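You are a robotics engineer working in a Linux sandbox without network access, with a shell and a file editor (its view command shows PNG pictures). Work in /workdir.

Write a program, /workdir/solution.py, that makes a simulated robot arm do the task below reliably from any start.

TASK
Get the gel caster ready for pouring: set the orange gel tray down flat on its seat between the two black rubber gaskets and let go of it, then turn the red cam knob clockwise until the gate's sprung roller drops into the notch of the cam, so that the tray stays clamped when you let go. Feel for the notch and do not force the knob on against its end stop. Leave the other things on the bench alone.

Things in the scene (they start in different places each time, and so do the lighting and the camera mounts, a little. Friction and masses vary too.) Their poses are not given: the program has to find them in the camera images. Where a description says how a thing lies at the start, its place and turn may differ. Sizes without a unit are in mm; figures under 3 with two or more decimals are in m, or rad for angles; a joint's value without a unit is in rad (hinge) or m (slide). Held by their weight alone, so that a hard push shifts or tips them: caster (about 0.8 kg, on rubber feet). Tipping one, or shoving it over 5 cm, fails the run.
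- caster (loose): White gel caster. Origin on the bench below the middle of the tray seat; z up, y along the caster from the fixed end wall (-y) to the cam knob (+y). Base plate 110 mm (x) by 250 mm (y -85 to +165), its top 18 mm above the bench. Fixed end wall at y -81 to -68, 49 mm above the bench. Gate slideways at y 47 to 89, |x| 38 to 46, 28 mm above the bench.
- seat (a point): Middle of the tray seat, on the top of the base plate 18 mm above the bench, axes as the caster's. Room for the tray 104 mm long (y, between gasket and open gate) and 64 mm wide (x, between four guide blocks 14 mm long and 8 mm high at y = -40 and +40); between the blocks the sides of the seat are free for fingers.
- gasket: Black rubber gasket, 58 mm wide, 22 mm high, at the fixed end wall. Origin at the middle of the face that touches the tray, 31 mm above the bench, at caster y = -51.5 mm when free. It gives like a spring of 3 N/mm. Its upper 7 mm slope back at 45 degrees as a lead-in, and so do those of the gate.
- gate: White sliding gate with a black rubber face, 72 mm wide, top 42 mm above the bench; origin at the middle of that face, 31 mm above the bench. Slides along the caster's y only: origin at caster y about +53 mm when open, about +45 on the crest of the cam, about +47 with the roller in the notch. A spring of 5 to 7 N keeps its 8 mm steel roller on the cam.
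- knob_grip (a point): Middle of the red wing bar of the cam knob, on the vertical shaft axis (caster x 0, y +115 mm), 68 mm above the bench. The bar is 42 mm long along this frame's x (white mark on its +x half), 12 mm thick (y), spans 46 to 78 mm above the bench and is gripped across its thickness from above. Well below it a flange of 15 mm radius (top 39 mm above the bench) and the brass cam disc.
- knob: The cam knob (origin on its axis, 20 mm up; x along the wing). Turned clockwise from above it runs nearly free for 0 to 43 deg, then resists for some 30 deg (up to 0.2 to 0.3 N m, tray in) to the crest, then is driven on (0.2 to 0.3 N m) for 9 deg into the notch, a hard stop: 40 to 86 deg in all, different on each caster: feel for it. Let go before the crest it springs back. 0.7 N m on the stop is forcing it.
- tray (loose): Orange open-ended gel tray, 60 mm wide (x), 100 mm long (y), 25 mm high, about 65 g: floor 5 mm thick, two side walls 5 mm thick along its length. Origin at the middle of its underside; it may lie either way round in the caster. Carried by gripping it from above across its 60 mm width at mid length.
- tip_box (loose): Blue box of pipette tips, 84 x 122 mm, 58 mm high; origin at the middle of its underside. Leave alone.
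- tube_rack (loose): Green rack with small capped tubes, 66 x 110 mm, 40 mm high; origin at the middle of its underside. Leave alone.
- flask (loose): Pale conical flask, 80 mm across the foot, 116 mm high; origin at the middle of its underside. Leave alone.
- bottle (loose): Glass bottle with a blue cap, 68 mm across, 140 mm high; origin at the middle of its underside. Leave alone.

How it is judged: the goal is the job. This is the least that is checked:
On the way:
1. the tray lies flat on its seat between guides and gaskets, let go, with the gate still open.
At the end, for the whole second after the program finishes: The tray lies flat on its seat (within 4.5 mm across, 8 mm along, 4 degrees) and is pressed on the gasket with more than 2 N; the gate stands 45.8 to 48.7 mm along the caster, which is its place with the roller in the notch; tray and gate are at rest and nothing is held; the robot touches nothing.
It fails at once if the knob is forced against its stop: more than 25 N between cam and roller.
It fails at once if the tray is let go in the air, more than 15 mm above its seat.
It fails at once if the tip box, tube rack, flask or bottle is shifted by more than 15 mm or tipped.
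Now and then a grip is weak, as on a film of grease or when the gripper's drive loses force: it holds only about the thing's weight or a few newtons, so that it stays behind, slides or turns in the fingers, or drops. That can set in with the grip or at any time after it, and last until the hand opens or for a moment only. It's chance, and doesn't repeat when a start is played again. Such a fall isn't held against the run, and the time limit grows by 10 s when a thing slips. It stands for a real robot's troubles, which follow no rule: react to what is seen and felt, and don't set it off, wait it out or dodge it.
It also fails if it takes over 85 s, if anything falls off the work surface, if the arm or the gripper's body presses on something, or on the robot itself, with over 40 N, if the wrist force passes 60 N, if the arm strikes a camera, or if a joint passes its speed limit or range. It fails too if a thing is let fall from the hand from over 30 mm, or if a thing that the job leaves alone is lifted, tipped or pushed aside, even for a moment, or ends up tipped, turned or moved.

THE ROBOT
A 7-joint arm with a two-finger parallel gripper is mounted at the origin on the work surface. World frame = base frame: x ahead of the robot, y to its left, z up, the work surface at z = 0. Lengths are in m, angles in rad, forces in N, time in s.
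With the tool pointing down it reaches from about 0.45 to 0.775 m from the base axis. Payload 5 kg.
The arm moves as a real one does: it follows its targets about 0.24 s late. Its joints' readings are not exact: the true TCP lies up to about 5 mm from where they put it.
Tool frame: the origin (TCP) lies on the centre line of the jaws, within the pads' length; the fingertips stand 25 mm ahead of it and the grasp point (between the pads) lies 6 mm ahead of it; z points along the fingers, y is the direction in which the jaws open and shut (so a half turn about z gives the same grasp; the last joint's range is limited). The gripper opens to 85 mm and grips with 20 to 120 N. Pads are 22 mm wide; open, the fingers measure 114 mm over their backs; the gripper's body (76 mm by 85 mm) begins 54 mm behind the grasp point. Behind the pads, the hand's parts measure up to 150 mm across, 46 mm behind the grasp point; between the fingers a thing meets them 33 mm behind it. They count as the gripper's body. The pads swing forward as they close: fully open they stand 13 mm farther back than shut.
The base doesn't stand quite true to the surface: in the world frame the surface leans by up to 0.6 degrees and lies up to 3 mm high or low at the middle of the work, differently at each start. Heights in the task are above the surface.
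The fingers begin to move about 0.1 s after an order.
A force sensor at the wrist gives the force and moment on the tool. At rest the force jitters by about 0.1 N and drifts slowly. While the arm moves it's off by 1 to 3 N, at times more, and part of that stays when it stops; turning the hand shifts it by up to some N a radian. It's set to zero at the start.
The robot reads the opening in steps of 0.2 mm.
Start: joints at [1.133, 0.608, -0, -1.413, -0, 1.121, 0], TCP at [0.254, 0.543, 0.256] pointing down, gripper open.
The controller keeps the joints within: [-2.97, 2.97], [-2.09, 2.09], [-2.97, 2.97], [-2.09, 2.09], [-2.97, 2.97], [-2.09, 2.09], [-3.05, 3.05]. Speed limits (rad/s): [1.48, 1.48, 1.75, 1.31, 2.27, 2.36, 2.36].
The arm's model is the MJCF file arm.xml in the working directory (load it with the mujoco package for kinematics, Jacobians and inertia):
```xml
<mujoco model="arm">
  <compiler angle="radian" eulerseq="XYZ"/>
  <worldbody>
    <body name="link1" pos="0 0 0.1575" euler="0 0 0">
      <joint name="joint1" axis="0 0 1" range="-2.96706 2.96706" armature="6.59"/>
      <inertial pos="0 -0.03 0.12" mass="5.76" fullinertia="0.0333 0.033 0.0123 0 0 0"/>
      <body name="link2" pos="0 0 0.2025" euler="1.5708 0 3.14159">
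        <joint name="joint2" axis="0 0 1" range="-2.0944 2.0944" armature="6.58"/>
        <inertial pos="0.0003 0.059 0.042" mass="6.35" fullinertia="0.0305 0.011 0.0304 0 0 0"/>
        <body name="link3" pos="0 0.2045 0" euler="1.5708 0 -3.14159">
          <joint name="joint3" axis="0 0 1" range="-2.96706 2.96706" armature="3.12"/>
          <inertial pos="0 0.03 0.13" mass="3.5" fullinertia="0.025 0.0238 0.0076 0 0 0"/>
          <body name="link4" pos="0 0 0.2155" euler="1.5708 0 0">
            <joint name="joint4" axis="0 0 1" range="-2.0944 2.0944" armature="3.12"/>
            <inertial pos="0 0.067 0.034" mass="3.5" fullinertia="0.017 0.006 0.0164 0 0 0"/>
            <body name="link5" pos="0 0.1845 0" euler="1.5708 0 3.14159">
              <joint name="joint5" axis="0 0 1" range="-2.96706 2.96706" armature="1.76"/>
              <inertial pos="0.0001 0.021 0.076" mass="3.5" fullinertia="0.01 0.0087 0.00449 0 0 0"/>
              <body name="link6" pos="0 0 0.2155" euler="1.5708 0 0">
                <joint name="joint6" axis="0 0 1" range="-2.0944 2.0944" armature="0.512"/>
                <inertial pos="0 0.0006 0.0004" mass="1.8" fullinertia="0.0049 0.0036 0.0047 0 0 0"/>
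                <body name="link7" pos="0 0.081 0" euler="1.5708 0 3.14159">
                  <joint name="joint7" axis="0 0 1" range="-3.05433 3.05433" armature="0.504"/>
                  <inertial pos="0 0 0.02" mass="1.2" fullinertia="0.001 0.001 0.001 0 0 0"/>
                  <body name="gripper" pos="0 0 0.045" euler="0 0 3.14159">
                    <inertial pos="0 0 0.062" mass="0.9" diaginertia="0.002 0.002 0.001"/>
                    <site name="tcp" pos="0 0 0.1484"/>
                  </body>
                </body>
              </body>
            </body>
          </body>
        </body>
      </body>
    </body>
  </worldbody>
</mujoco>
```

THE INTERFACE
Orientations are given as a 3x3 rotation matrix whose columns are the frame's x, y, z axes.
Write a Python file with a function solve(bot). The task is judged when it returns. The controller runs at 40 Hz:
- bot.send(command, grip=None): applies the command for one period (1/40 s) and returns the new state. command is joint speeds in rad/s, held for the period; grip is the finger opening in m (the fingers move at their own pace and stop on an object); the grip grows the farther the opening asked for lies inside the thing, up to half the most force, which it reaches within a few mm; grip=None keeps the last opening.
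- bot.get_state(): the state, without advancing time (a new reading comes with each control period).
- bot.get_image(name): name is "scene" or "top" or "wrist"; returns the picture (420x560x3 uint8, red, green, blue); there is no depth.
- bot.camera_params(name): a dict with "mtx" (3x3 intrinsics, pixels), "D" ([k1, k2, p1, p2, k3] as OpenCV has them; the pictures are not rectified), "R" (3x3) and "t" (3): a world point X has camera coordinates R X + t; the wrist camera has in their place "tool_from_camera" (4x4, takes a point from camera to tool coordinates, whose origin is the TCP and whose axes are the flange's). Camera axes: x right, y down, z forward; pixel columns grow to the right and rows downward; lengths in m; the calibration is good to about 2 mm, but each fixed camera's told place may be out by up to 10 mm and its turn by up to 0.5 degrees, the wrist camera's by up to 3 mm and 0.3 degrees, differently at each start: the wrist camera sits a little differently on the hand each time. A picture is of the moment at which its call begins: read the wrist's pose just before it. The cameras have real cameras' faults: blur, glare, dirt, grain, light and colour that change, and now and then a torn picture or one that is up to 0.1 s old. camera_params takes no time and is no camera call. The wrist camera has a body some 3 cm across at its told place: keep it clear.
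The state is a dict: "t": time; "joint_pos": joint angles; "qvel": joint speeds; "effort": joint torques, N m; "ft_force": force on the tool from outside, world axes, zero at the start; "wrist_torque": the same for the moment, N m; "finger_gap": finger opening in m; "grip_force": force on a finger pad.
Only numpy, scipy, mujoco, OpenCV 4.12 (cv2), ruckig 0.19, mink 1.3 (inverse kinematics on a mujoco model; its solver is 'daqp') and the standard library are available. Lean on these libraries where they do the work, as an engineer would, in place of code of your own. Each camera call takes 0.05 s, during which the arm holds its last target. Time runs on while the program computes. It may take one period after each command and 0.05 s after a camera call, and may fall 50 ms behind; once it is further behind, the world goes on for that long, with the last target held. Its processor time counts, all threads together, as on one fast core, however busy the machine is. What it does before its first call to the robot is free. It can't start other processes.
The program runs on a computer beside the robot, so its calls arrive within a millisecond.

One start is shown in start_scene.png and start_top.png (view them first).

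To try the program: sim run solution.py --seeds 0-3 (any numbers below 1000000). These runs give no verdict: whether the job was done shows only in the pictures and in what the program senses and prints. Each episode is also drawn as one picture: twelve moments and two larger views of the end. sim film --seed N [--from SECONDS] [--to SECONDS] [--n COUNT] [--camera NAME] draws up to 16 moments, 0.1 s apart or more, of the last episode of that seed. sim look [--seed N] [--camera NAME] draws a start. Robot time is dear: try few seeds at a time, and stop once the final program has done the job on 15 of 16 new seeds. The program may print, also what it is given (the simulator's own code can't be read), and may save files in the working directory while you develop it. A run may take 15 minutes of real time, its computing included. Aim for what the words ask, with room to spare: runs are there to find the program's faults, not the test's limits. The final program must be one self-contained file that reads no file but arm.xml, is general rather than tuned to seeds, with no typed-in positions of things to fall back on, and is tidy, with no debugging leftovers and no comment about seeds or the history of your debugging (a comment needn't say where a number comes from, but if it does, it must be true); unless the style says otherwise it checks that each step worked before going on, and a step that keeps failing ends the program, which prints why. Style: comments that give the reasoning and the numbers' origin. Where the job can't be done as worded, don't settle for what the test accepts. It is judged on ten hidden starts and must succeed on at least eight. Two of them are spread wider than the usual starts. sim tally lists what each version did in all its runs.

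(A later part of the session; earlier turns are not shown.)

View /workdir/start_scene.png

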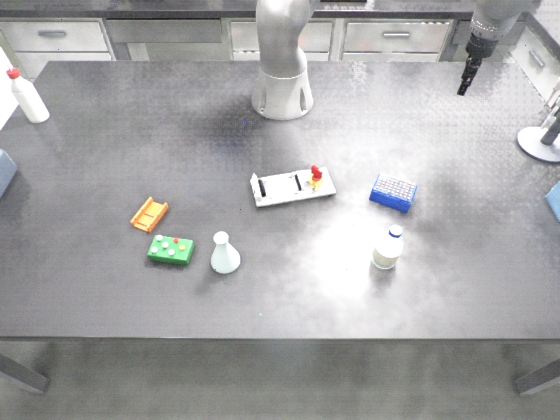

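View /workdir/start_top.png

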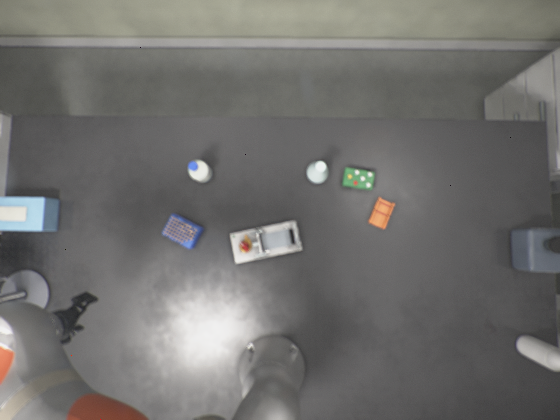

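```bash
cd /workdir; cat > solution.py <<'E'
"""Seat the gel tray in the caster and clamp it with the cam knob.

The fixed cameras find caster and tray to a centimetre or two.  The wrist camera
then fits their outlines to under a millimetre.  The tray is set down by touch,
and the knob is turned by the feel of its torque.  Every step is checked, and
what comes next is decided from what is then seen.

Units are m, rad, N and s.  Frames are 4x4 matrices.  Sizes of things are from the
task's description unless a comment says otherwise.
"""
from dataclasses import dataclass

import cv2
import mink
import mujoco
import numpy as np
from ruckig import InputParameter, Ruckig, Trajectory
from scipy.interpolate import CubicSpline
from scipy.optimize import least_squares
from scipy.spatial.transform import Rotation

MM, DEG = 1e-3, np.pi / 180
DT = 1 / 40
JOINT_SPEED = 0.75 * np.array([1.48, 1.48, 1.75, 1.31, 2.27, 2.36, 2.36])
WRIST_RANGE = 2.85              # last joint's 3.05, less a margin

SEAT = (0, 0.75 * MM, 18 * MM)  # in the caster: midway between gasket (-51.5) and open gate (+53)
KNOB_Y = 115 * MM
SAFE_Z = 170 * MM               # TCP height at which the fingertips clear the 140 mm bottle
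CARRY_Z = 65 * MM               # tray's underside when carried: over the 49 mm end wall
CAMERA_AHEAD = 66 * MM          # wrist camera from the TCP along tool x, as camera_params has it
TRAY_OPEN, TRAY_SHUT = 78 * MM, 50 * MM     # 10 mm inside a thing gives the full grip
KNOB_OPEN, KNOB_SHUT = 34 * MM, 2 * MM
ATTEMPTS = 4


class Failure(Exception):
    """The job cannot go on."""


class Setback(Exception):
    """A step did not work; look again and repeat it."""


# ------------------------------------------------------------------ geometry

def frame(xyz=(0, 0, 0), rotvec=(0, 0, 0)):
    T = np.eye(4)
    T[:3, :3] = cv2.Rodrigues(np.array(rotvec, float))[0]
    T[:3, 3] = xyz
    return T


def upright(x, y, z, yaw):
    return frame((x, y, z), (0, 0, yaw))


def apply(T, points):
    return np.asarray(points) @ T[:3, :3].T + T[:3, 3]


def heading(T):
    return np.arctan2(T[1, 0], T[0, 0])


def tilt(T):
    return np.arccos(min(1.0, abs(T[2, 2])))


def raised(T, dz):
    return frame((0, 0, dz)) @ T


def at_height(T, z):
    return raised(T, z - T[2, 3])


def wrap(angle, period=2 * np.pi):
    return (angle + period / 2) % period - period / 2


def boxes_mm(*rows):
    """Boxes given as (x0, x1, y0, y1, z0, z1) in mm."""
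    return np.array(rows, float).reshape(-1, 3, 2) * MM


def rays_hit(origin, rays, boxes, reach=np.inf):
    """Which rays meet any of the boxes within `reach` ray lengths (slab test)."""
    t = (boxes - origin[:, None])[None] / (rays[:, None, :, None] + 1e-12)
    enter, leave = t.min(3).max(2), t.max(3).min(2)
    return ((enter < leave) & (leave > 0) & (enter < reach)).any(1)


HALF_TURN = upright(0, 0, 0, np.pi)
DOWN = frame(rotvec=(np.pi, 0, 0))          # tool pointing down, tool x along x
DOWN_ALONG_Y = upright(0, 0, 0, np.pi / 2) @ DOWN


def fingertip_ahead(gap):
    """Fingertips ahead of the TCP: 25 mm shut, swinging back on an arc by 13 mm when open."""
    return 25 * MM - 13 * MM * (gap / (85 * MM)) ** 2


# The tool in the tray's frame: jaws across the width, fingertips 6 mm above the
# underside, which leaves room for the 3 mm doubt in the wrist camera's height.
TRAY_GRASP = raised(DOWN_ALONG_Y, 6 * MM + fingertip_ahead(60 * MM))


# ----------------------------------------------------------------------- arm

class Arm:
    """Straight tool moves, streamed as joint speeds."""

    def __init__(self, bot):
        model = mujoco.MjModel.from_xml_path("arm.xml")
        self.config = mink.Configuration(model)
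        self.tool_task = mink.FrameTask("tcp", "site", position_cost=1.0, orientation_cost=0.3)
        # The spare freedom is spent on keeping the elbow upright (third joint at zero).
        self.elbow_task = mink.PostureTask(model, cost=[0, 0, 0.1, 0, 0, 0, 0])
        self.elbow_task.set_target(np.zeros(7))
        self.limits = [mink.ConfigurationLimit(model, min_distance_from_limits=0.02)]
        self.bot = bot
        self.state = bot.get_state()
        self.target = np.array(self.state["joint_pos"])     # where the speeds sent so far lead

    def forward(self, q):
        self.config.update(q)
        return self.config.get_transform_frame_to_world("tcp", "site").as_matrix()

    def inverse(self, T, q):
        self.config.update(q)
        self.tool_task.set_target(mink.SE3.from_matrix(T))
        for _ in range(8):
            step = mink.solve_ik(self.config, [self.tool_task, self.elbow_task], 1.0, "daqp",
                                 damping=1e-6, limits=self.limits)
            self.config.integrate_inplace(step, 1.0)
            if np.abs(step).max() < 1e-3:
                break
        return self.config.q.copy()

    @property
    def pose(self):
        return self.forward(self.state["joint_pos"])

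    @property
    def gap(self):
        return self.state["finger_gap"]

    @staticmethod
    def wrist_angle(T):
        """The last joint's angle with the tool pointing down at T."""
        return wrap(np.arctan2(T[1, 3], T[0, 3]) - heading(T))

    def either_way(self, T, near=0.0):
        """T or the same grasp half a turn round: the one with the last joint nearer `near`."""
        options = [U for U in (T, T @ HALF_TURN) if abs(self.wrist_angle(U)) < WRIST_RANGE]
        return min(options, key=lambda U: abs(self.wrist_angle(U) - near))

    def step(self, q=None, grip=None):
        speed = np.zeros(7) if q is None else np.clip((q - self.target) / DT, -JOINT_SPEED, JOINT_SPEED)
        self.target = self.target + speed * DT
        self.state = self.bot.send(speed, grip=grip)

    def halt(self):
        """Stop short: the target is 0.24 s ahead of the arm, so pull it back to the arm."""
        here = np.array(self.state["joint_pos"])
        while np.abs(here - self.target).max() > 1e-6:
            self.step(here)

    def settle(self, within=4e-4):
        for _ in range(60):
            if np.abs(self.state["joint_pos"] - self.target).max() < within:
                break
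            self.step()

    def tare(self):
        """Mean force and moment at rest.  Their offsets change with every move."""
        readings = []
        for _ in range(5):
            self.step()
            readings.append([self.state["ft_force"], self.state["wrist_torque"]])
        return np.mean(readings, axis=0)

    def fingers(self, opening):
        """Order an opening and wait until the fingers have stopped."""
        gaps = []
        while len(gaps) < 8 or (len(gaps) < 60 and np.ptp(gaps[-4:]) > 0.3 * MM):
            self.step(grip=opening)
            gaps.append(self.gap)

    def joint_path(self, goal):
        """Joint angles along the straight line to `goal`, as a spline over 0..1."""
        start = self.forward(self.target)
        # Turn the way that keeps the last joint in range, even if it is the longer way.
        swing = wrap(np.arctan2(goal[1, 3], goal[0, 3]) - np.arctan2(start[1, 3], start[0, 3]))
        turn = swing - (self.wrist_angle(goal) - self.wrist_angle(start))
        lean = Rotation.from_matrix((np.linalg.inv(upright(0, 0, 0, turn) @ start) @ goal)[:3, :3])
        shift = goal[:3, 3] - start[:3, 3]
        knots = np.linspace(0, 1, 3 + int(np.linalg.norm(shift) / 0.05 + abs(turn) / 0.5))
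        path = [self.target]
        for s in knots[1:]:
            T = upright(0, 0, 0, s * turn) @ start @ frame(rotvec=s * lean.as_rotvec())
            T[:3, 3] = start[:3, 3] + s * shift
            path.append(self.inverse(T, path[-1]))
        return CubicSpline(knots, path), np.linalg.norm(shift)

    def move(self, goal, speed=0.45, accel=1.2, grip=None, stop=None):
        """Go straight to `goal`.  Returns False if stop() became true on the way."""
        path, length = self.joint_path(goal)
        length = max(length, 1e-4)
        rates = np.abs(path(np.linspace(0, 1, 25), 1)).max(0)
        joint_bound = np.min(0.95 * JOINT_SPEED / (rates + 1e-4))
        plan, profile = InputParameter(1), Trajectory(1)
        plan.current_position, plan.target_position = [0.0], [1.0]
        plan.max_velocity = [min(speed / length, joint_bound)]
        plan.max_acceleration = [min(accel / length, 4 * joint_bound)]   # full speed in 0.25 s
        plan.max_jerk = [10 * plan.max_acceleration[0]]
        Ruckig(1).calculate(plan, profile)
        # A watched move goes on being watched until the late arm has arrived.
        for t in np.arange(DT, profile.duration + DT + (0.35 if stop else 0), DT):
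            self.step(path(profile.at_time(min(t, profile.duration))[0][0]), grip)
            if stop and stop():
                self.halt()
                return False
        return True

    def rise(self, z, grip=None):
        here = self.forward(self.target)
        if here[2, 3] < z - 5 * MM:
            self.move(at_height(here, z), grip=grip)

    def touch_test(self, limit):
        """A stop() for move: true once the force is `limit` away from what it is now."""
        zero = self.tare()[0]
        return lambda: np.linalg.norm(self.state["ft_force"] - zero) > limit


# -------------------------------------------------------------------- vision

def brightness(rgb):
    return rgb.mean(2)


def orangeness(rgb):
    """A difference of channels, so that a white veil of glare drops out."""
    return rgb[..., 0] - rgb[..., 2]


def redness(rgb):
    """High on the red knob, about zero on the brass cam and on white."""
    return rgb[..., 0] - 2 * rgb[..., 1] + rgb[..., 2]


class Shot:
    """A picture, undistorted and white-balanced, with the place it was taken from."""

    def __init__(self, bot, name, tool=None, gap=None, mount=None):
        params = bot.camera_params(name)
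        # The median of three is rid of a torn picture and of some grain.
        a, b, c = (bot.get_image(name) for _ in range(3))
        rgb = np.maximum(np.minimum(a, b), np.minimum(np.maximum(a, b), c))
        self.K = np.array(params["mtx"])
        if np.any(params["D"]):
            rgb = cv2.undistort(rgb, self.K, np.array(params["D"]))
        rgb = rgb.astype(np.float32)
        # Most of the picture is grey bench.  Pixels near white have lost their tint already.
        sample = rgb[::8, ::8].reshape(-1, 3) + 1
        sample = sample[sample.mean(1) >= np.median(sample.mean(1))]
        tint = np.median(sample / sample.mean(1, keepdims=True), axis=0)
        self.rgb = np.minimum(rgb / tint, 255 / tint.max()).astype(np.float32)
        self.tool, self.gap, self.mount = tool, gap, mount
        if tool is None:
            self.tool, self.mount = np.eye(4), np.eye(4)
            self.mount[:3, :3] = np.transpose(params["R"])
            self.mount[:3, 3] = -self.mount[:3, :3] @ params["t"]
        self.hidden_by = []         # (frame, boxes) of things that may be in the way
        if gap is not None:
            g, tip = gap / 2 / MM, fingertip_ahead(gap) / MM
            # Fingers, knuckles and palm, sized to cover what the wrist pictures show.
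            self.hidden_by.append((tool, boxes_mm(
                (-14, 14, g - 1, g + 18, -30, tip + 2), (-14, 14, -g - 18, 1 - g, -30, tip + 2),
                (-21, 21, g - 6, 80, -90, -20), (-21, 21, -80, 6 - g, -90, -20),
                (-60, 17, -80, 80, -110, -45))))

    @property
    def camera(self):
        return self.tool @ self.mount

    def project(self, points, camera=None):
        camera = self.camera if camera is None else camera
        p = (points - camera[:3, 3]) @ camera[:3, :3] @ self.K.T
        return p[..., :2] / p[..., 2:]

    def rays(self, pixels):
        return np.c_[pixels, np.ones(len(pixels))] @ np.linalg.inv(self.K).T @ self.camera[:3, :3].T

    def meets(self, T, boxes, rays, reach=np.inf):
        return rays_hit(apply(np.linalg.inv(T), self.camera[:3, 3]), rays @ T[:3, :3], boxes, reach)

    def sees(self, points):
        pixels = self.project(points)
        seen = ((pixels > 4) & (pixels < np.array(self.rgb.shape[1::-1]) - 5)).all(1)
        for T, boxes in self.hidden_by:
            seen &= ~self.meets(T, boxes, points - self.camera[:3, 3], reach=1.0)
        return seen

    def sample(self, image, pixels):
        return cv2.remap(image, pixels.astype(np.float32), None, cv2.INTER_LINEAR,
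                         borderMode=cv2.BORDER_REPLICATE)


class Grid:
    """A level grid of points (rows along y, columns along x) on which pictures are laid flat."""

    def __init__(self, xs, ys, cell):
        self.cell = cell
        self.x, self.y = np.meshgrid(np.arange(*xs, cell), np.arange(*ys, cell))

    @classmethod
    def around(cls, T, radius, cell):
        return cls((T[0, 3] - radius, T[0, 3] + radius), (T[1, 3] - radius, T[1, 3] + radius), cell)

    def points(self, z):
        return np.dstack([self.x, self.y, np.full_like(self.x, z)])

    def flatten(self, shot, channel, z):
        return shot.sample(cv2.GaussianBlur(channel(shot.rgb), (0, 0), 1.0), shot.project(self.points(z)))

    def inside(self, T, xs, ys):
        """The cells within a rectangle of the frame T."""
        p = apply(np.linalg.inv(T), self.points(T[2, 3]))
        return (p[..., 0] > xs[0]) & (p[..., 0] < xs[1]) & (p[..., 1] > ys[0]) & (p[..., 1] < ys[1])

    def best_match(self, maps, patterns, radius, yaws):
        """The level frame in which the patterns, functions of x and y in mm, best match the maps."""
        n = int(radius / self.cell)
        dx, dy = np.meshgrid(*[np.arange(-n, n + 1) * self.cell / MM] * 2)
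        best, found = -np.inf, None
        for yaw in yaws:
            x, y = np.cos(yaw) * dx + np.sin(yaw) * dy, np.cos(yaw) * dy - np.sin(yaw) * dx
            score = sum(cv2.filter2D(m.astype(np.float32), -1, pattern(x, y).astype(np.float32),
                                     borderType=cv2.BORDER_CONSTANT) for m, pattern in zip(maps, patterns))
            i = np.unravel_index(score.argmax(), score.shape)
            if score[i] > best:
                best, found = score[i], upright(self.x[i], self.y[i], 0, yaw)
        return found


def contrast(shape, surround):
    """A pattern that gives the mean over `shape` less the mean over the rest of `surround`."""
    rim = surround & ~shape
    return shape / shape.sum() - rim / rim.sum()


def orange_map(grid, shots, z):
    # Squashed, so that a tray paled by glare counts as much as a vivid one.
    return sum(np.tanh(np.maximum(grid.flatten(s, orangeness, z), 0) / 35) for s in shots)


def spot_caster(grid, shots, yaws):
    """Roughly: a plate brighter than its surroundings, with the red and brass knob at its +y end."""
    bright = 0
    for shot in shots:
        flat = grid.flatten(shot, brightness, SEAT[2])
        bright = bright + np.tanh((flat - cv2.blur(flat, (int(0.1 / grid.cell),) * 2)) / 20)

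    def plate(x, y):
        return contrast((abs(x) < 55) & (abs(y - 40) < 125), (abs(x) < 69) & (abs(y - 40) < 139))

    def knob(x, y):
        r = np.hypot(x, y - KNOB_Y / MM)
        return contrast(r < 22, r < 48)

    return grid.best_match([bright, orange_map(grid, shots, 40 * MM)], [plate, knob], 0.195, yaws)


def spot_tray(grid, shots, caster):
    """Roughly: the orange patch of the tray's size that is not the knob."""
    def tray(x, y):
        return contrast((abs(x) < 30) & (abs(y) < 50), (abs(x) < 44) & (abs(y) < 64))

    knob = grid.inside(caster, (-0.045, 0.045), (0.08, 0.16))
    orange = orange_map(grid, shots, 15 * MM) * ~knob
    return grid.best_match([orange], [tray], 0.08, np.arange(0, 180, 6) * DEG)


@dataclass
class Outline:
    """A thing as boxes, with points and directions along the edges that can bound its image."""
    boxes: np.ndarray
    points: np.ndarray
    directions: np.ndarray
    channel: callable       # higher on the thing than around it

    @classmethod
    def of(cls, boxes, edges_mm, spacing, channel):
        points, directions = [], []
        for a, b in np.array(edges_mm, float) * MM:
            length = np.linalg.norm(b - a)
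            n = max(1, round(length / spacing))
            points += [a + (b - a) * (i + 0.5) / n for i in range(n)]
            directions += [(b - a) / length] * n
        return cls(boxes, np.array(points), np.array(directions), channel)

    def measure(self, shot, image, T, search):
        """For each visible outline point: itself, its outward normal in the picture, and
        the steepest fall of `image` within `search` pixels along that normal."""
        world = apply(T, self.points)
        pixels = shot.project(world)
        along = shot.project(world + MM * self.directions @ T[:3, :3].T) - pixels
        along /= np.linalg.norm(along, axis=1, keepdims=True) + 1e-9
        normals = along[:, ::-1] * (1, -1)
        ahead, behind = (shot.meets(T, self.boxes, shot.rays(pixels + d * normals)) for d in (0.1, -0.1))
        normals[ahead] *= -1
        keep = (ahead != behind) & shot.sees(world)
        if keep.sum() < 8:
            return np.zeros((0, 3)), np.zeros((0, 2)), np.zeros((0, 2)), np.zeros(0, bool)
        pixels, normals, along = pixels[keep], normals[keep], along[keep]
        offsets = np.arange(-search - 1, search + 1.1, 0.5)
        lines = pixels[:, None] + offsets[:, None] * normals[:, None]
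        profiles = np.mean([shot.sample(image, lines + d * along[:, None]) for d in (-1.2, 0, 1.2)], axis=0)
        fall, offsets = profiles[:, :-2] - profiles[:, 2:], offsets[1:-1]
        peak = 1 + (fall * (1 - 0.4 * (offsets / search) ** 2))[:, 1:-1].argmax(1)
        before, top, after = (fall[np.arange(len(fall)), peak + k] for k in (-1, 0, 1))
        vertex = np.clip(0.5 * (after - before) / np.maximum(2 * top - before - after, 1e-3), -1, 1)
        found = pixels + (offsets[peak] + 0.5 * vertex)[:, None] * normals
        return self.points[keep], normals, found, top > max(2.0, 0.15 * np.median(top))


# The plate's long edges, clear of the end wall, and its edge at the knob end.
CASTER = Outline.of(boxes_mm((-55, 55, -85, 165, 4, 18)),
                    [((-55, -60, 18), (-55, 160, 18)), ((55, -60, 18), (55, 160, 18)),
                     ((-50, 165, 18), (50, 165, 18))], 4 * MM, brightness)

# The tray is a U section drawn out along y.
U_SECTION = [(-30, 0), (30, 0), (30, 25), (25, 25), (25, 5), (-25, 5), (-25, 25), (-30, 25)]
TRAY = Outline.of(boxes_mm((-30, 30, -50, 50, 0, 5), (-30, -25, -50, 50, 0, 25), (25, 30, -50, 50, 0, 25)),
                  [((x, -48, z), (x, 48, z)) for x, z in U_SECTION]
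                  + [((x0, y, z0), (x1, y, z1)) for y in (-50, 50)
                     for (x0, z0), (x1, z1) in zip(U_SECTION, np.roll(U_SECTION, 1, axis=0))],
                  3 * MM, orangeness)


def doubt(xyz_mm, turn_deg):
    """Standard deviations of a frame along and about its own axes."""
    return np.r_[np.array(xyz_mm) * MM, np.array(turn_deg) * DEG]


ON_BENCH = doubt((20, 20, 4), (0.5, 0.5, 10))       # the bench is true to 3 mm and 0.6 degrees
ANY_POSE = doubt((20, 20, 20), (15, 15, 15))
MOUNT_DOUBT = doubt((2, 2, 0.1), (0.2, 0.2, 0.05))  # depth and spin cannot be told from the thing's own
GOOD_FIT = 0.7


def fit_outline(outline, guess, sigma, shots, searches=(10, 5, 3), calibrate=False):
    """The frame, near `guess`, that lays the outline on the edges in the shots, and the share
    of outline points that then lie on an edge.  With `calibrate` the camera's place on the
    hand is fitted too, and stored in the shots."""
    images = [cv2.GaussianBlur(outline.channel(s.rgb), (0, 0), 0.7) for s in shots]
    mount = shots[0].mount
    # One more unknown per shot: blur and glare move all its edges out or in by part of a pixel.
    scale = np.r_[sigma, [0.3] * len(shots), MOUNT_DOUBT if calibrate else []]

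    def unpack(u):
        v = u * scale
        return (guess @ frame(v[:3], v[3:6]), v[6:6 + len(shots)],
                mount @ frame(v[-6:-3], v[-3:]) if calibrate else mount)

    def errors(u):
        T, swell, new_mount = unpack(u)
        return np.concatenate([
            ((shot.project(apply(T, points), shot.tool @ new_mount) - found) * normals).sum(1) + extra
            for shot, extra, (points, normals, found, _) in zip(shots, swell, edges)])

    u = np.zeros(len(scale))
    for search in searches:
        edges = [outline.measure(s, image, unpack(u)[0], search) for s, image in zip(shots, images)]
        strong = np.concatenate([e[3] for e in edges])
        if strong.sum() < 15:
            return guess, 0.0
        soft = search / 3       # errors beyond this many pixels hardly pull
        u = least_squares(lambda u: np.r_[strong * soft * np.arctan(errors(u) / soft), u], u,
                          method="lm", ftol=1e-3, xtol=1e-3).x
        for shot in shots:
            shot.mount = unpack(u)[2]
    return unpack(u)[0], np.mean(strong & (np.abs(errors(u)) < 1.2))


def fit_best(outline, guesses, sigma, shots):
    """Try the guesses in turn until one fits nearly everywhere; else take the best."""
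    best = (guesses[0], 0.0)
    for guess in guesses:
        best = max(best, fit_outline(outline, guess, sigma, shots, (14, 9, 5, 3)), key=lambda fit: fit[1])
        if best[1] > 0.85:
            break
    return best


def wing_frame(shot, caster):
    """The knob's grip frame: the turn at which the drawn wing and flange best match the red."""
    axis = caster @ frame((0, KNOB_Y, 0))
    corner = np.round(shot.project(apply(axis, (0, 0, 60 * MM)))).astype(int) - 45
    red = cv2.getRectSubPix(redness(shot.rgb), (97, 97), tuple((corner + 45.0).tolist()))
    ring = np.arange(0, 360, 15) * DEG
    flange = np.c_[15 * np.cos(ring), 15 * np.sin(ring), np.full(len(ring), 39)] * MM
    wing = np.array([(x, y, z) for x in (-21, 21) for y in (-6, 6) for z in (46, 78)]) * MM
    mark = np.array([(x, y, 78) for x in (6, 20) for y in (-2, 2)]) * MM      # read off the pictures
    # Sides and flange look less red than the wing's well lit top.
    layers = ((flange, 170), (wing, 170), (wing[1::2], 255), (mark, 0))

    def likeness(turn):
        drawing = np.zeros((91, 91), np.uint8)
        for points, shade in layers:
            pixels = shot.project(apply(axis @ upright(0, 0, 0, turn), points)) - corner
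            hull = cv2.convexHull(np.round(pixels * 16).astype(np.int32))
            cv2.fillConvexPoly(drawing, hull, shade, cv2.LINE_AA, shift=4)
        return cv2.matchTemplate(red, drawing.astype(np.float32), cv2.TM_CCOEFF_NORMED).max()

    rough = max(np.arange(0, 360, 6) * DEG, key=likeness)
    turn = max(rough + np.arange(-6, 7) * DEG, key=likeness)
    return axis @ upright(0, 0, 68 * MM, turn), likeness(turn)


def gate_edge(shot, caster):
    """The caster y at which the gate's black rubber meets its white top."""
    xs, ys = np.meshgrid(np.arange(-20, 21, 2) * MM, np.arange(48, 68, 0.25) * MM)
    points = apply(caster, np.dstack([xs, ys, np.full_like(xs, 42 * MM)]))
    profile = shot.sample(shot.rgb[..., 1].copy(), shot.project(points)).mean(1)
    return ys[4 + np.argmax(profile[8:] - profile[:-8]), 0]


def way_is_clear(top, caster, start):
    """Whether the top camera shows only bare bench where the carried tray would sweep."""
    ends = np.array([start[:2, 3], caster[:2, 3]])
    low, high = ends.min(0) - 0.1, ends.max(0) + 0.1
    grid = Grid((low[0], high[0]), (low[1], high[1]), 4 * MM)
    # Things have sharp outlines; glare and shadows fade gently.
    flat = grid.flatten(top, brightness, 20 * MM)
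    sharp = np.abs(cv2.GaussianBlur(flat, (0, 0), 1) - cv2.GaussianBlur(flat, (0, 0), 2.5))
    busy = sharp > max(5.0, 6 * np.median(sharp))
    busy &= ~grid.inside(caster, (-0.085, 0.085), (-0.12, 0.2))
    busy &= ~grid.inside(start, (-0.06, 0.06), (-0.08, 0.08))
    run = ends[1] - ends[0]
    # The tray's half diagonal is 58 mm; the rest allows for the camera's error.
    swept = grid.inside(upright(*ends[0], 0, np.arctan2(run[1], run[0])),
                        (0, np.linalg.norm(run)), (-0.08, 0.08))
    return (busy & swept).sum() < 5


# ----------------------------------------------------------------------- job

class Job:
    def __init__(self, bot):
        self.bot, self.arm = bot, Arm(bot)
        self.home = self.arm.pose
        self.mount = np.array(bot.camera_params("wrist")["tool_from_camera"])
        self.caster = self.tray = self.top = self.open_gate = None

    def say(self, text):
        print(f"{self.arm.state['t']:5.1f} s  {text}")

    def look(self):
        # A picture may be 0.1 s old, so it is taken at rest.
        self.arm.settle()
        return Shot(self.bot, "wrist", self.arm.pose, self.arm.gap, self.mount)

    def look_down_on(self, T, grip=None):
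        """Look from the safe height with the camera over T's origin and tool x along T's y."""
        tool = upright(*T[:2, 3], SAFE_Z, heading(T)) @ DOWN_ALONG_Y
        if abs(self.arm.wrist_angle(tool)) > WRIST_RANGE - 0.2:
            tool = tool @ upright(0, 0, 0, 0.5 * np.sign(-self.arm.wrist_angle(tool)))
        self.arm.rise(SAFE_Z)
        self.arm.move(tool @ frame((-CAMERA_AHEAD, 0, 0)), grip=grip)
        return self.look()

    # -- finding things

    def survey(self):
        """Rough places from both fixed cameras; glare seldom blinds both at the same spot."""
        self.arm.rise(SAFE_Z)
        self.arm.move(self.home)
        self.arm.settle(within=0.02)
        shots = [Shot(self.bot, "top"), Shot(self.bot, "scene")]
        grid = Grid((0.2, 0.9), (-0.64, 0.64), 5 * MM)      # the arm's reach and a margin
        if self.open_gate is None:
            self.caster = spot_caster(grid, shots, np.arange(0, 360, 6) * DEG)
        self.top, self.tray = shots[0], spot_tray(grid, shots, self.caster)

    def over_gate(self):
        """From over the gate the camera sees seat and knob, and the plate's top edges alone."""
        return self.caster @ frame((0, 57 * MM, 0))

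    def measure_caster(self):
        """Fit the caster in two views half a turn apart.  An error in the camera's place on
        the hand shifts the two opposite ways, so it is found along with the caster."""
        first = self.look_down_on(self.over_gate())
        yaws = heading(self.caster) + np.arange(-16, 17, 2) * DEG
        rough = spot_caster(Grid.around(self.over_gate(), 0.2, 2.5 * MM), [first], yaws)
        self.caster, share = fit_outline(CASTER, rough, ON_BENCH, [first])
        if share < GOOD_FIT / 2:
            raise Setback("the caster is not where the fixed cameras put it")
        second = self.look_down_on(self.over_gate() @ HALF_TURN)
        self.caster, share = fit_outline(CASTER, self.caster, ON_BENCH, [first, second],
                                         (8, 5, 3, 3), calibrate=True)
        if share < GOOD_FIT:
            raise Setback(f"the caster's outline fits badly ({share:.0%})")
        self.mount = first.mount
        self.open_gate = gate_edge(first, self.caster)
        self.say(f"caster at {self.caster[:3, 3].round(4)}, outline {share:.0%}")

    def track_caster(self, shot):
        """Follow the caster if it has been nudged.  This also takes up the arm's local error."""
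        sigma = doubt((4, 4, 0.7), (0.1, 0.1, 2))
        caster, share = fit_outline(CASTER, self.caster, sigma, [shot], (12, 6, 3))
        if share > GOOD_FIT:
            self.caster = caster

    def measure_tray(self):
        """Fit the tray near its rough place, and leave the open hand over it."""
        arm = self.arm
        # Of the two ways round, take the one that needs less turning on the way to the seat.
        near = arm.wrist_angle(self.caster @ DOWN_ALONG_Y)
        tool = arm.either_way(upright(*self.tray[:3, 3], heading(self.tray)) @ DOWN_ALONG_Y, near)
        high = self.look_down_on(tool @ np.linalg.inv(DOWN_ALONG_Y), grip=TRAY_OPEN)
        rough = spot_tray(Grid.around(self.tray, 0.2, 2.5 * MM), [high], self.caster)
        rough = at_height(rough, self.caster[2, 3])
        self.tray, share = fit_outline(TRAY, rough, ON_BENCH, [high])
        sigma = ON_BENCH
        if share < 0.85:
            # After a fall it may lean on the caster.
            leans = [(0, 0), (20, 0), (-20, 0), (0, 15), (0, -15), (35, 0), (-35, 0)]
            guesses = [rough @ frame((0, 0, 22 * MM), np.array([a, b, 0]) * DEG) for a, b in leans]
            leaning, leaning_share = fit_best(TRAY, guesses, ANY_POSE, [high])
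            if leaning_share > share + 0.05:
                self.tray, share, sigma = leaning, leaning_share, ANY_POSE
        if share < GOOD_FIT / 2:
            self.tray = None
            raise Setback("no tray is seen where it was expected")

        # A second view, from where the grasp begins, gives the height by parallax.
        hover = arm.either_way(self.tray @ raised(TRAY_GRASP, 65 * MM), arm.wrist_angle(arm.pose))
        arm.move(at_height(hover, SAFE_Z))
        arm.move(hover)
        self.tray, share = fit_outline(TRAY, self.tray, sigma, [high, self.look()], (8, 5, 3))
        if share < GOOD_FIT or tilt(self.tray) > 40 * DEG:
            raise Setback(f"the tray is not seen lying open side up (outline {share:.0%})")
        self.say(f"tray at {self.tray[:3, 3].round(4)}, tilt {tilt(self.tray) / DEG:.1f} deg, "
                 f"outline {share:.0%}")

    # -- moving the tray

    def tray_lost(self):
        return self.arm.gap < 56 * MM

    def dropped(self):
        """Note that the tray is somewhere below the hand."""
        self.tray = self.arm.pose @ np.linalg.inv(TRAY_GRASP)
        return Setback("the tray slipped out of the fingers")

    def tray_in_hand(self, shot):
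        """The tray's frame in the tool's, and whether it is still as it was gripped."""
        if self.tray_lost():
            raise self.dropped()
        nominal = np.linalg.inv(TRAY_GRASP)
        held, share = fit_outline(TRAY, shot.tool @ nominal, doubt((2, 4, 3), (0.5, 0.2, 0.4)), [shot])
        if share < 0.85:
            # The pads leave it free to slide and to pitch, not to roll or to yaw.
            guesses = [shot.tool @ nominal @ frame((0, 0, dz * MM), (pitch * DEG, 0, 0))
                       for dz in (0, -10) for pitch in (0, 15, -15, 35, -35)]
            moved, moved_share = fit_best(TRAY, guesses, doubt((2, 15, 15), (15, 0.3, 0.5)), [shot])
            if moved_share > share + 0.05:
                held, share = moved, moved_share
        held = np.linalg.inv(shot.tool) @ held
        slip = TRAY_GRASP @ held
        self.say(f"in hand: off by {(slip[:3, 3] / MM).round(1)} mm, {tilt(slip) / DEG:.1f} deg, "
                 f"outline {share:.0%}")
        if share < GOOD_FIT / 2:
            return nominal, False
        return held, abs(slip[1, 3]) < 10 * MM and slip[2, 3] > -9 * MM and tilt(slip) < 8 * DEG

    def grip_tray(self):
        arm = self.arm
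        grasp = arm.either_way(self.tray @ TRAY_GRASP, arm.wrist_angle(arm.pose))
        touch = arm.touch_test(8.0)
        if not (arm.move(grasp @ frame((0, 0, -28 * MM)), speed=0.12, stop=None)
                and arm.move(grasp, speed=0.03, stop=touch)):
            # On the caster the fingers may be stopped early; half the wall is enough to hold.
            if np.linalg.norm(arm.pose[:3, 3] - grasp[:3, 3]) > 9 * MM:
                raise Setback("the fingers met something on the way to the tray")
            arm.move(arm.pose @ frame((0, 0, -3 * MM)))
        arm.settle(within=2e-3)
        arm.fingers(TRAY_SHUT)
        if abs(arm.gap - 60 * MM) > 3 * MM or arm.state["grip_force"] < 10:
            gap, force = arm.gap, arm.state["grip_force"]
            arm.fingers(TRAY_OPEN)
            raise Setback(f"poor grip on the tray ({gap / MM:.1f} mm, {force:.1f} N)")

    def lower_tray(self, goal, slow_from):
        """Lower the tool toward `goal`, and a little past, until it feels support.
        Returns how far above `goal` that was, or None if nothing was felt."""
        arm = self.arm
        arm.settle(within=2e-3)
        touch = arm.touch_test(4.0)

        def stop():
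            return touch() or self.tray_lost()

        # The stiff arm runs on for about 0.1 s after a touch, hence the creep at the end.
        for height, speed in ((slow_from, 0.05), (3 * MM, 0.012), (-6 * MM, 0.005)):
            if not arm.move(raised(goal, height), speed=speed, stop=stop):
                if self.tray_lost():
                    raise self.dropped()
                return arm.pose[2, 3] - goal[2, 3]
        return None

    def put_back(self, held, height):
        """Set a slipping tray down where it was picked up, to take it afresh."""
        arm = self.arm
        goal = min((self.tray @ turn @ np.linalg.inv(held) for turn in (np.eye(4), HALF_TURN)),
                   key=lambda T: abs(wrap(heading(T) - self.grasp_heading)))
        if not arm.move(raised(goal, height), speed=0.25, accel=0.6, stop=self.tray_lost):
            raise self.dropped()
        self.lower_tray(goal, 15 * MM)
        arm.fingers(TRAY_OPEN)
        return Setback("the tray moved in the fingers and was put back")

    def seat_tray(self):
        arm = self.arm
        self.measure_tray()
        self.grip_tray()
        self.grasp_heading = heading(arm.pose)

        # Carry it low where the way is clear: if it slips, a short fall leaves it upright.
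        height = CARRY_Z if way_is_clear(self.top, self.caster, self.tray) else SAFE_Z - 10 * MM
        lifted = upright(*self.tray[:2, 3], self.caster[2, 3] + height, self.grasp_heading) @ DOWN
        lifted = raised(lifted, TRAY_GRASP[2, 3])
        lift = lifted[2, 3] - arm.pose[2, 3]
        if not arm.move(raised(arm.pose, 30 * MM), speed=0.1, accel=0.5, stop=self.tray_lost):
            raise self.dropped()
        held, firm = self.tray_in_hand(self.look())
        if not firm:
            raise self.put_back(held, 25 * MM)

        # The camera goes on the knob's side, where it sees three edges of the plate past the tray.
        seat = self.caster @ frame(SEAT)
        turn = np.eye(4) if abs(arm.wrist_angle(seat @ TRAY_GRASP)) < WRIST_RANGE else HALF_TURN
        hover = raised(seat @ turn @ TRAY_GRASP, CARRY_Z - SEAT[2])
        route = [lifted, at_height(hover, lifted[2, 3])] + [hover] * (height > CARRY_Z)
        for goal in route:
            if not arm.move(goal, speed=0.3, accel=0.6, stop=self.tray_lost):
                raise self.dropped()

        # Tray and caster are fitted in one picture, so the errors of arm and camera cancel.
        shot = self.look()
        held, firm = self.tray_in_hand(shot)
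        if not firm:
            arm.rise(lifted[2, 3])
            raise self.put_back(held, lift)
        shot.hidden_by.append((shot.tool @ held, boxes_mm((-33, 33, -53, 53, 0, 27))))
        self.track_caster(shot)

        # There is 2 mm of room to each side.  If the tray lands on a guide block or a
        # gasket (8 mm or more too high) it is lifted off and tried a little to the side.
        for side in (0, 1.8, -1.8):
            goal = self.caster @ frame(SEAT) @ frame((side * MM, 0, 0)) @ turn @ np.linalg.inv(held)
            if side == 0:
                arm.move(raised(goal, 36 * MM), speed=0.1)
            else:
                arm.move(raised(arm.pose, 4 * MM), speed=0.05)
                arm.move(at_height(goal, arm.forward(arm.target)[2, 3]), speed=0.05)
            above = self.lower_tray(goal, 26 * MM if side == 0 else arm.forward(arm.target)[2, 3] - goal[2, 3])
            self.say("felt nothing" if above is None else f"felt support {above / MM:.1f} mm above the seat")
            if above is None or above < 4.5 * MM:
                break
        arm.fingers(TRAY_OPEN - 6 * MM)
        self.tray = self.caster @ frame(SEAT)

    def inspect(self):
        """Look over the caster.  Returns the shot and whether the tray lies on its seat."""
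        shot = self.look_down_on(self.over_gate())
        self.track_caster(shot)
        seat = self.caster @ frame(SEAT)
        tray, share = fit_outline(TRAY, seat, doubt((5, 5, 3), (4, 4, 5)), [shot], (8, 5, 3))
        off = np.linalg.inv(seat) @ tray
        self.say(f"tray off its seat by {(off[:3, 3] / MM).round(1)} mm, tilt {tilt(off) / DEG:.1f} deg, "
                 f"outline {share:.0%}")
        # On a guide block or a gasket it would lean by over 7 degrees or stand 8 mm high.
        seated = (share > GOOD_FIT and (np.abs(off[:3, 3]) < (3.5 * MM, 7 * MM, 4.5 * MM)).all()
                  and tilt(off) < 4 * DEG and abs(wrap(heading(off), np.pi)) < 4 * DEG)
        return shot, seated

    # -- the knob

    def turn_knob(self, shot):
        arm = self.arm
        wing, likeness = wing_frame(shot, self.caster)
        self.say(f"wing at {heading(np.linalg.inv(self.caster) @ wing) / DEG:.0f} deg, likeness {likeness:.2f}")
        if likeness < 0.5:
            raise Setback("the knob's wing is not seen clearly")
        # The grasp point is 6 mm ahead of the TCP.  The last joint needs a quarter turn of room.
        grasp = arm.either_way(raised(wing @ DOWN, 6 * MM), near=-np.pi / 4)
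        arm.move(at_height(grasp, SAFE_Z), grip=KNOB_OPEN)
        arm.move(raised(grasp, 36 * MM))
        arm.settle(within=3e-3)
        if not arm.move(grasp, speed=0.04, stop=arm.touch_test(8.0)):
            raise Setback("the fingers met something on the way to the knob")
        arm.settle(within=1e-3)
        zero = arm.tare()
        arm.fingers(KNOB_SHUT)
        try:
            self.feel_for_notch(zero)
        finally:
            arm.fingers(KNOB_OPEN)

    def feel_for_notch(self, zero):
        """Turn the last joint, whose axis is the knob's, until the notch is felt.

        The knob resists with 0.2 to 0.3 N m up to the crest, then pulls on as hard, and lets
        off in the notch.  The sensor's offset creeps by up to 0.15 N m per radian of turn, so
        both events are told by quick changes of the torque, not by its level.
        """
        arm = self.arm
        if abs(arm.gap - 12 * MM) > 2.5 * MM or arm.state["grip_force"] < 10:
            raise Setback(f"poor grip on the knob ({arm.gap / MM:.1f} mm, {arm.state['grip_force']:.1f} N)")
        start, gap = arm.target[6], arm.gap
        recent, peak, trough = [], 0.0, None
        while True:
            # Past the crest only 9 degrees are left, and the arm is 0.24 s behind its target.
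            speed = (14 if trough is None else 4) * DEG
            arm.step(arm.target + np.eye(7)[6] * speed * DT)
            turned = arm.state["joint_pos"][6] - start
            recent = recent[-1:] + [arm.state["wrist_torque"][2] - zero[1, 2]]
            resistance = np.mean(recent)
            trouble = None
            if arm.gap > gap + 1.5 * MM or arm.state["grip_force"] < 8:
                trouble = "the grip on the knob gave way"
            elif resistance > 0.48:
                trouble = "the knob resists more than its crest should"
            elif turned > 100 * DEG:
                trouble = "no notch was felt"
            elif trough is None:
                peak = max(peak, resistance)
                if resistance < peak - 0.25:
                    trough, crest = resistance, turned
            else:
                trough = min(trough, resistance)
                if resistance > trough + 0.18 or turned > crest + 12 * DEG:
                    arm.halt()
                    self.say(f"crest at {crest / DEG:.0f} deg ({peak:.2f} N m), "
                             f"notch at {turned / DEG:.0f} deg ({trough:.2f} N m before it)")
                    return
            if trouble:
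                arm.halt()
                raise Setback(trouble)

    # -- the whole job

    def repeat(self, what, attempt):
        for _ in range(ATTEMPTS):
            try:
                return attempt()
            except Setback as setback:
                self.say(f"{what}: {setback}")
        self.arm.rise(SAFE_Z)
        raise Failure(f"{what} failed {ATTEMPTS} times")

    def find(self):
        self.survey()
        self.measure_caster()

    def load(self):
        if self.tray is None:
            self.survey()
        self.seat_tray()
        shot, seated = self.inspect()
        if not seated:
            raise Setback("the tray does not lie flat on its seat")
        self.shot = shot

    def clamp(self):
        try:
            self.turn_knob(self.shot)
        except Setback as setback:
            self.say(str(setback))
        self.shot, seated = self.inspect()
        travel = self.open_gate - gate_edge(self.shot, self.caster)
        self.say(f"gate closed by {travel / MM:.1f} mm")
        if abs(travel - 6 * MM) > 2 * MM:
            raise Setback("the gate is not in its clamped place")

    def run(self):
        self.repeat("finding the caster", self.find)
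        self.repeat("seating the tray", self.load)
        self.repeat("clamping", self.clamp)
        self.say("the tray is clamped")


def solve(bot):
    try:
        Job(bot).run()
    except Failure as failure:
        print(f"Stopped: {failure}")
E
cat > dev/off1.py <<'E'
import sys,pickle,glob,time; sys.path.insert(0,'.')
from solution import *
np.set_printoptions(precision=2,suppress=True)
class B:
    def __init__(s,c,i): s.c=c;s.i=i
    def camera_params(s,n): return s.c[n]
    def get_image(s,n): return s.i
def draw(shot,outl,T):
    im=cv2.resize(shot.rgb[...,::-1].astype(np.uint8),None,fx=2,fy=2)
    p,n,f,st=outl.measure(shot,cv2.GaussianBlur(outl.channel(shot.rgb),(0,0),.7),T,3)
    u=shot.project(apply(T,p))
    for a,b,s in zip(u,f,st): cv2.circle(im,tuple(np.round(a*2+.5).astype(int)),1,(0,255,0) if s and np.linalg.norm(a-b)<1.2 else (255,0,255),-1)
    return im
if __name__=='__main__':
  O=[]
  for f in sorted(glob.glob('data/p1*')):
    L=pickle.load(open(f,'rb')); c=L['cams']; t0=time.process_time()
    S=[Shot(B(c,L[n][0]),n) for n in ('top','scene')]
    g=Grid((0.2, 0.9), (-0.64, 0.64), 5 * MM)
    C=spot_caster(g,S,np.arange(0,360,6)*DEG); T=spot_tray(g,S,C)
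    print(f,C[:3,3]/MM,heading(C)/DEG,T[:3,3]/MM,heading(T)/DEG,time.process_time()-t0,way_is_clear(S[0],C,T))
    W=[Shot(B(c,im),'wrist',P,.085,c['wrist']['tool_from_camera']) for P,im in L['w']]
    t0=time.process_time()
    C=spot_caster(Grid.around(C@frame((0,.057,0)),.2,.0025),[W[0]],heading(C)+np.arange(-16,17,2)*DEG); print(' rough',C[:3,3]/MM,heading(C)/DEG,time.process_time()-t0)
    for k in range(2):
        for w in W[:6]:
            D,s=fit_outline(CASTER,C,ON_BENCH,[w]); wf,l=wing_frame(w,D); print('  ',D[:3,3]/MM,round(heading(D)/DEG,2),round(s,2),'wing',round(heading(np.linalg.inv(D)@wf)/DEG),round(l,2),'gate',gate_edge(w,D)/MM)
        if k: break
        t0=time.process_time()
        C,s=fit_outline(CASTER,C,ON_BENCH,[W[0],W[5],W[4]],(8,5,3,3),True); d=np.linalg.inv(c['wrist']['tool_from_camera'])@W[0].mount
        print(' cal',C[:3,3]/MM,s,d[:3,3]/MM,Rotation.from_matrix(d[:3,:3]).as_rotvec()/DEG,time.process_time()-t0)
        for w in W: w.mount=W[0].mount
    T=spot_tray(Grid.around(T,.2,.0025),[W[6]],C);print(' tr',T[:3,3]/MM,heading(T)/DEG)
    for w in W[6:]:
        D,s=fit_outline(TRAY,T,ON_BENCH,[w]); print('  ',D[:3,3]/MM,round(heading(D)/DEG,2),round(s,2))
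    O.append(np.hstack([draw(W[0],CASTER,C)[:600,300:900],draw(W[8],TRAY,D)[100:700,300:900]]))
  cv2.imwrite('m.png',np.vstack([np.hstack(O[:2]),np.hstack(O[2:])]))
E
OMP_NUM_THREADS=1 python3 dev/off1.py
```

```text
data/p1_1799216754.pkl [560. -15.   0.] -18.00000000000001 [ 550. -285.    0.] 48.0 0.589190685 False
 rough [557.61 -25.79   0.  ] -16.000000000000014 0.15423885999999998
   [556.19 -25.21  -0.76] -16.97 1.0 wing 32 0.79 gate 59.0
   [555.84 -25.26   0.37] -16.96 0.99 wing 33 0.73 gate 59.0
   [555.64 -24.83  -0.6 ] -16.98 1.0 wing 27 0.89 gate 58.75
   [551.9  -23.6    0.13] -16.87 1.0 wing 32 0.77 gate 59.25
   [552.14 -24.14   0.12] -16.78 1.0 wing 163 0.54 gate 64.75
   [552.63 -24.28   0.09] -16.85 1.0 wing 34 0.71 gate 64.75
 cal [554.3  -24.59  -0.05] 1.0 [-1.84 -0.53 -0.  ] [ 0.06 -0.   -0.  ] 0.07618361799999995
   [554.33 -24.38  -0.99] -16.98 1.0 wing 31 0.79 gate 59.0
   [553.99 -24.51   0.12] -16.96 0.99 wing 33 0.73 gate 59.0
   [553.79 -24.07  -0.92] -16.98 1.0 wing 27 0.89 gate 58.75
   [552.71 -21.9    0.04] -16.91 1.0 wing 33 0.77 gate 59.5
   [554.1  -24.53  -0.04] -16.88 1.0 wing 165 0.53 gate 64.5
   [554.64 -24.69  -0.05] -16.92 1.0 wing 34 0.72 gate 64.5
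 tr [ 562.5 -275.     0. ] 144.0
   [ 562.87 -274.32    2.24] 141.98 1.0
   [ 563.22 -273.9     0.38] 142.16 0.75
   [ 559.85 -274.74    0.36] 142.58 0.98
data/p1_1799216756.pkl [600.  90.   0.] 18.0 [ 540. -370.    0.] 6.0 0.573798553 True
 rough [602.39  76.71   0.  ] 18.0 0.15420501399999997
   [602.83  77.07  -0.24] 17.55 1.0 wing 30 0.87 gate 59.5
   [602.85  77.43   0.09] 17.57 1.0 wing 30 0.88 gate 59.25
   [602.72  77.57   0.59] 17.59 1.0 wing 27 0.91 gate 58.75
   [602.39  81.37   0.65] 17.56 1.0 wing 33 0.84 gate 59.25
   [607.19  78.22   1.08] 17.6 1.0 wing 33 0.71 gate 63.0
   [607.59  78.35   0.23] 17.55 1.0 wing 36 0.79 gate 63.5
 cal [605.11  77.78   0.49] 1.0 [ 1.4  -0.46 -0.  ] [ 0.07  0.16 -0.  ] 0.08163632499999984
   [605.14  77.88  -0.08] 17.6 1.0 wing 29 0.87 gate 59.5
   [604.96  78.14   0.18] 17.62 1.0 wing 30 0.88 gate 59.5
   [604.86  78.32   0.56] 17.63 1.0 wing 28 0.9 gate 58.75
   [603.19  79.2    0.66] 17.61 1.0 wing 33 0.84 gate 59.5
   [605.05  77.76   0.84] 17.64 1.0 wing 34 0.71 gate 62.75
   [605.18  77.81   0.1 ] 17.59 1.0 wing 36 0.79 gate 63.25
 tr [ 545. -380.    0.] 12.0
   [ 543.84 -380.93    5.  ] 10.15 1.0
   [ 543.92 -380.64    4.57] 10.16 1.0
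   [ 542.8  -382.18    4.14] 10.14 0.97
data/p1_1799216778.pkl [480.   0.   0.] -12.00000000000003 [ 375. -290.    0.] 96.0 0.594508383 True
 rough [416.85 -89.25   0.  ] 3.999999999999969 0.1543868789999996
   [416.85 -89.25   0.  ] 4.0 0.0 wing 77 0.51 gate 50.25
   [416.85 -89.25   0.  ] 4.0 0.0 wing -6 1.0 gate 57.5
   [416.85 -89.25   0.  ] 4.0 0.0 wing -6 1.0 gate 60.75
   [416.85 -89.25   0.  ] 4.0 0.0 wing 79 -0.01 gate 63.5
   [416.85 -89.25   0.  ] 4.0 0.0 wing -89 -0.0 gate 53.25
   [416.85 -89.25   0.  ] 4.0 0.0 wing 82 0.13 gate 59.0
 cal [416.85 -89.25   0.  ] 0.0 [0. 0. 0.] [-0. -0.  0.] 0.019823263000000146
   [416.85 -89.25   0.  ] 4.0 0.0 wing 77 0.51 gate 50.25
   [416.85 -89.25   0.  ] 4.0 0.0 wing -6 1.0 gate 57.5
   [416.85 -89.25   0.  ] 4.0 0.0 wing -6 1.0 gate 60.75
   [416.85 -89.25   0.  ] 4.0 0.0 wing 79 -0.01 gate 63.5
   [416.85 -89.25   0.  ] 4.0 0.0 wing -89 -0.0 gate 53.25
   [416.85 -89.25   0.  ] 4.0 0.0 wing 82 0.13 gate 59.0
 tr [ 372.5 -322.5    0. ] 174.0
   [ 373.72 -320.2    -1.14] 177.62 0.99
   [ 372.7  -319.43   -3.7 ] 177.8 0.92
   [ 368.95 -322.49  -11.82] 178.37 0.87
data/p1_1799216779.pkl [525.  15.   0.] -5.999999999999997 [ 490. -305.    0.] 96.0 0.5976340449999995 True
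 rough [528.46  14.19   0.  ] -5.999999999999997 0.16218991200000055
   [529.7   12.05   4.19] -5.43 1.0 wing 29 0.77 gate 59.0
   [529.97  14.16   4.71] -5.39 1.0 wing 30 0.77 gate 57.5
   [529.64  12.54   5.08] -5.42 1.0 wing 26 0.84 gate 58.75
   [527.47  12.05   5.54] -5.43 1.0 wing 31 0.72 gate 59.25
   [527.1   14.04   4.92] -5.45 1.0 wing 56 0.27 gate 60.0
   [527.59  14.2    4.93] -5.44 1.0 wing 38 0.59 gate 59.5
 cal [528.49  12.45   5.24] 1.0 [-2.22 -0.57  0.  ] [ 0.02  0.21 -0.01] 0.07578762600000033
   [528.51  12.47   5.25] -5.37 1.0 wing 30 0.77 gate 59.25
   [528.35  12.45   5.05] -5.33 1.0 wing 30 0.78 gate 59.75
   [528.28  13.16   5.48] -5.36 1.0 wing 26 0.84 gate 58.75
   [528.19  13.22   5.82] -5.37 1.0 wing 31 0.72 gate 59.5
   [528.43  12.45   5.23] -5.4 1.0 wing 58 0.27 gate 60.75
   [528.7   12.44   6.15] -5.37 1.0 wing 36 0.59 gate 60.0
 tr [ 477.5 -310.     0. ] 114.0
   [ 479.69 -314.76    8.05] 113.36 0.93
   [ 480.05 -315.18    7.78] 113.39 0.98
   [ 479.72 -315.57    8.8 ] 113.54 0.96
```

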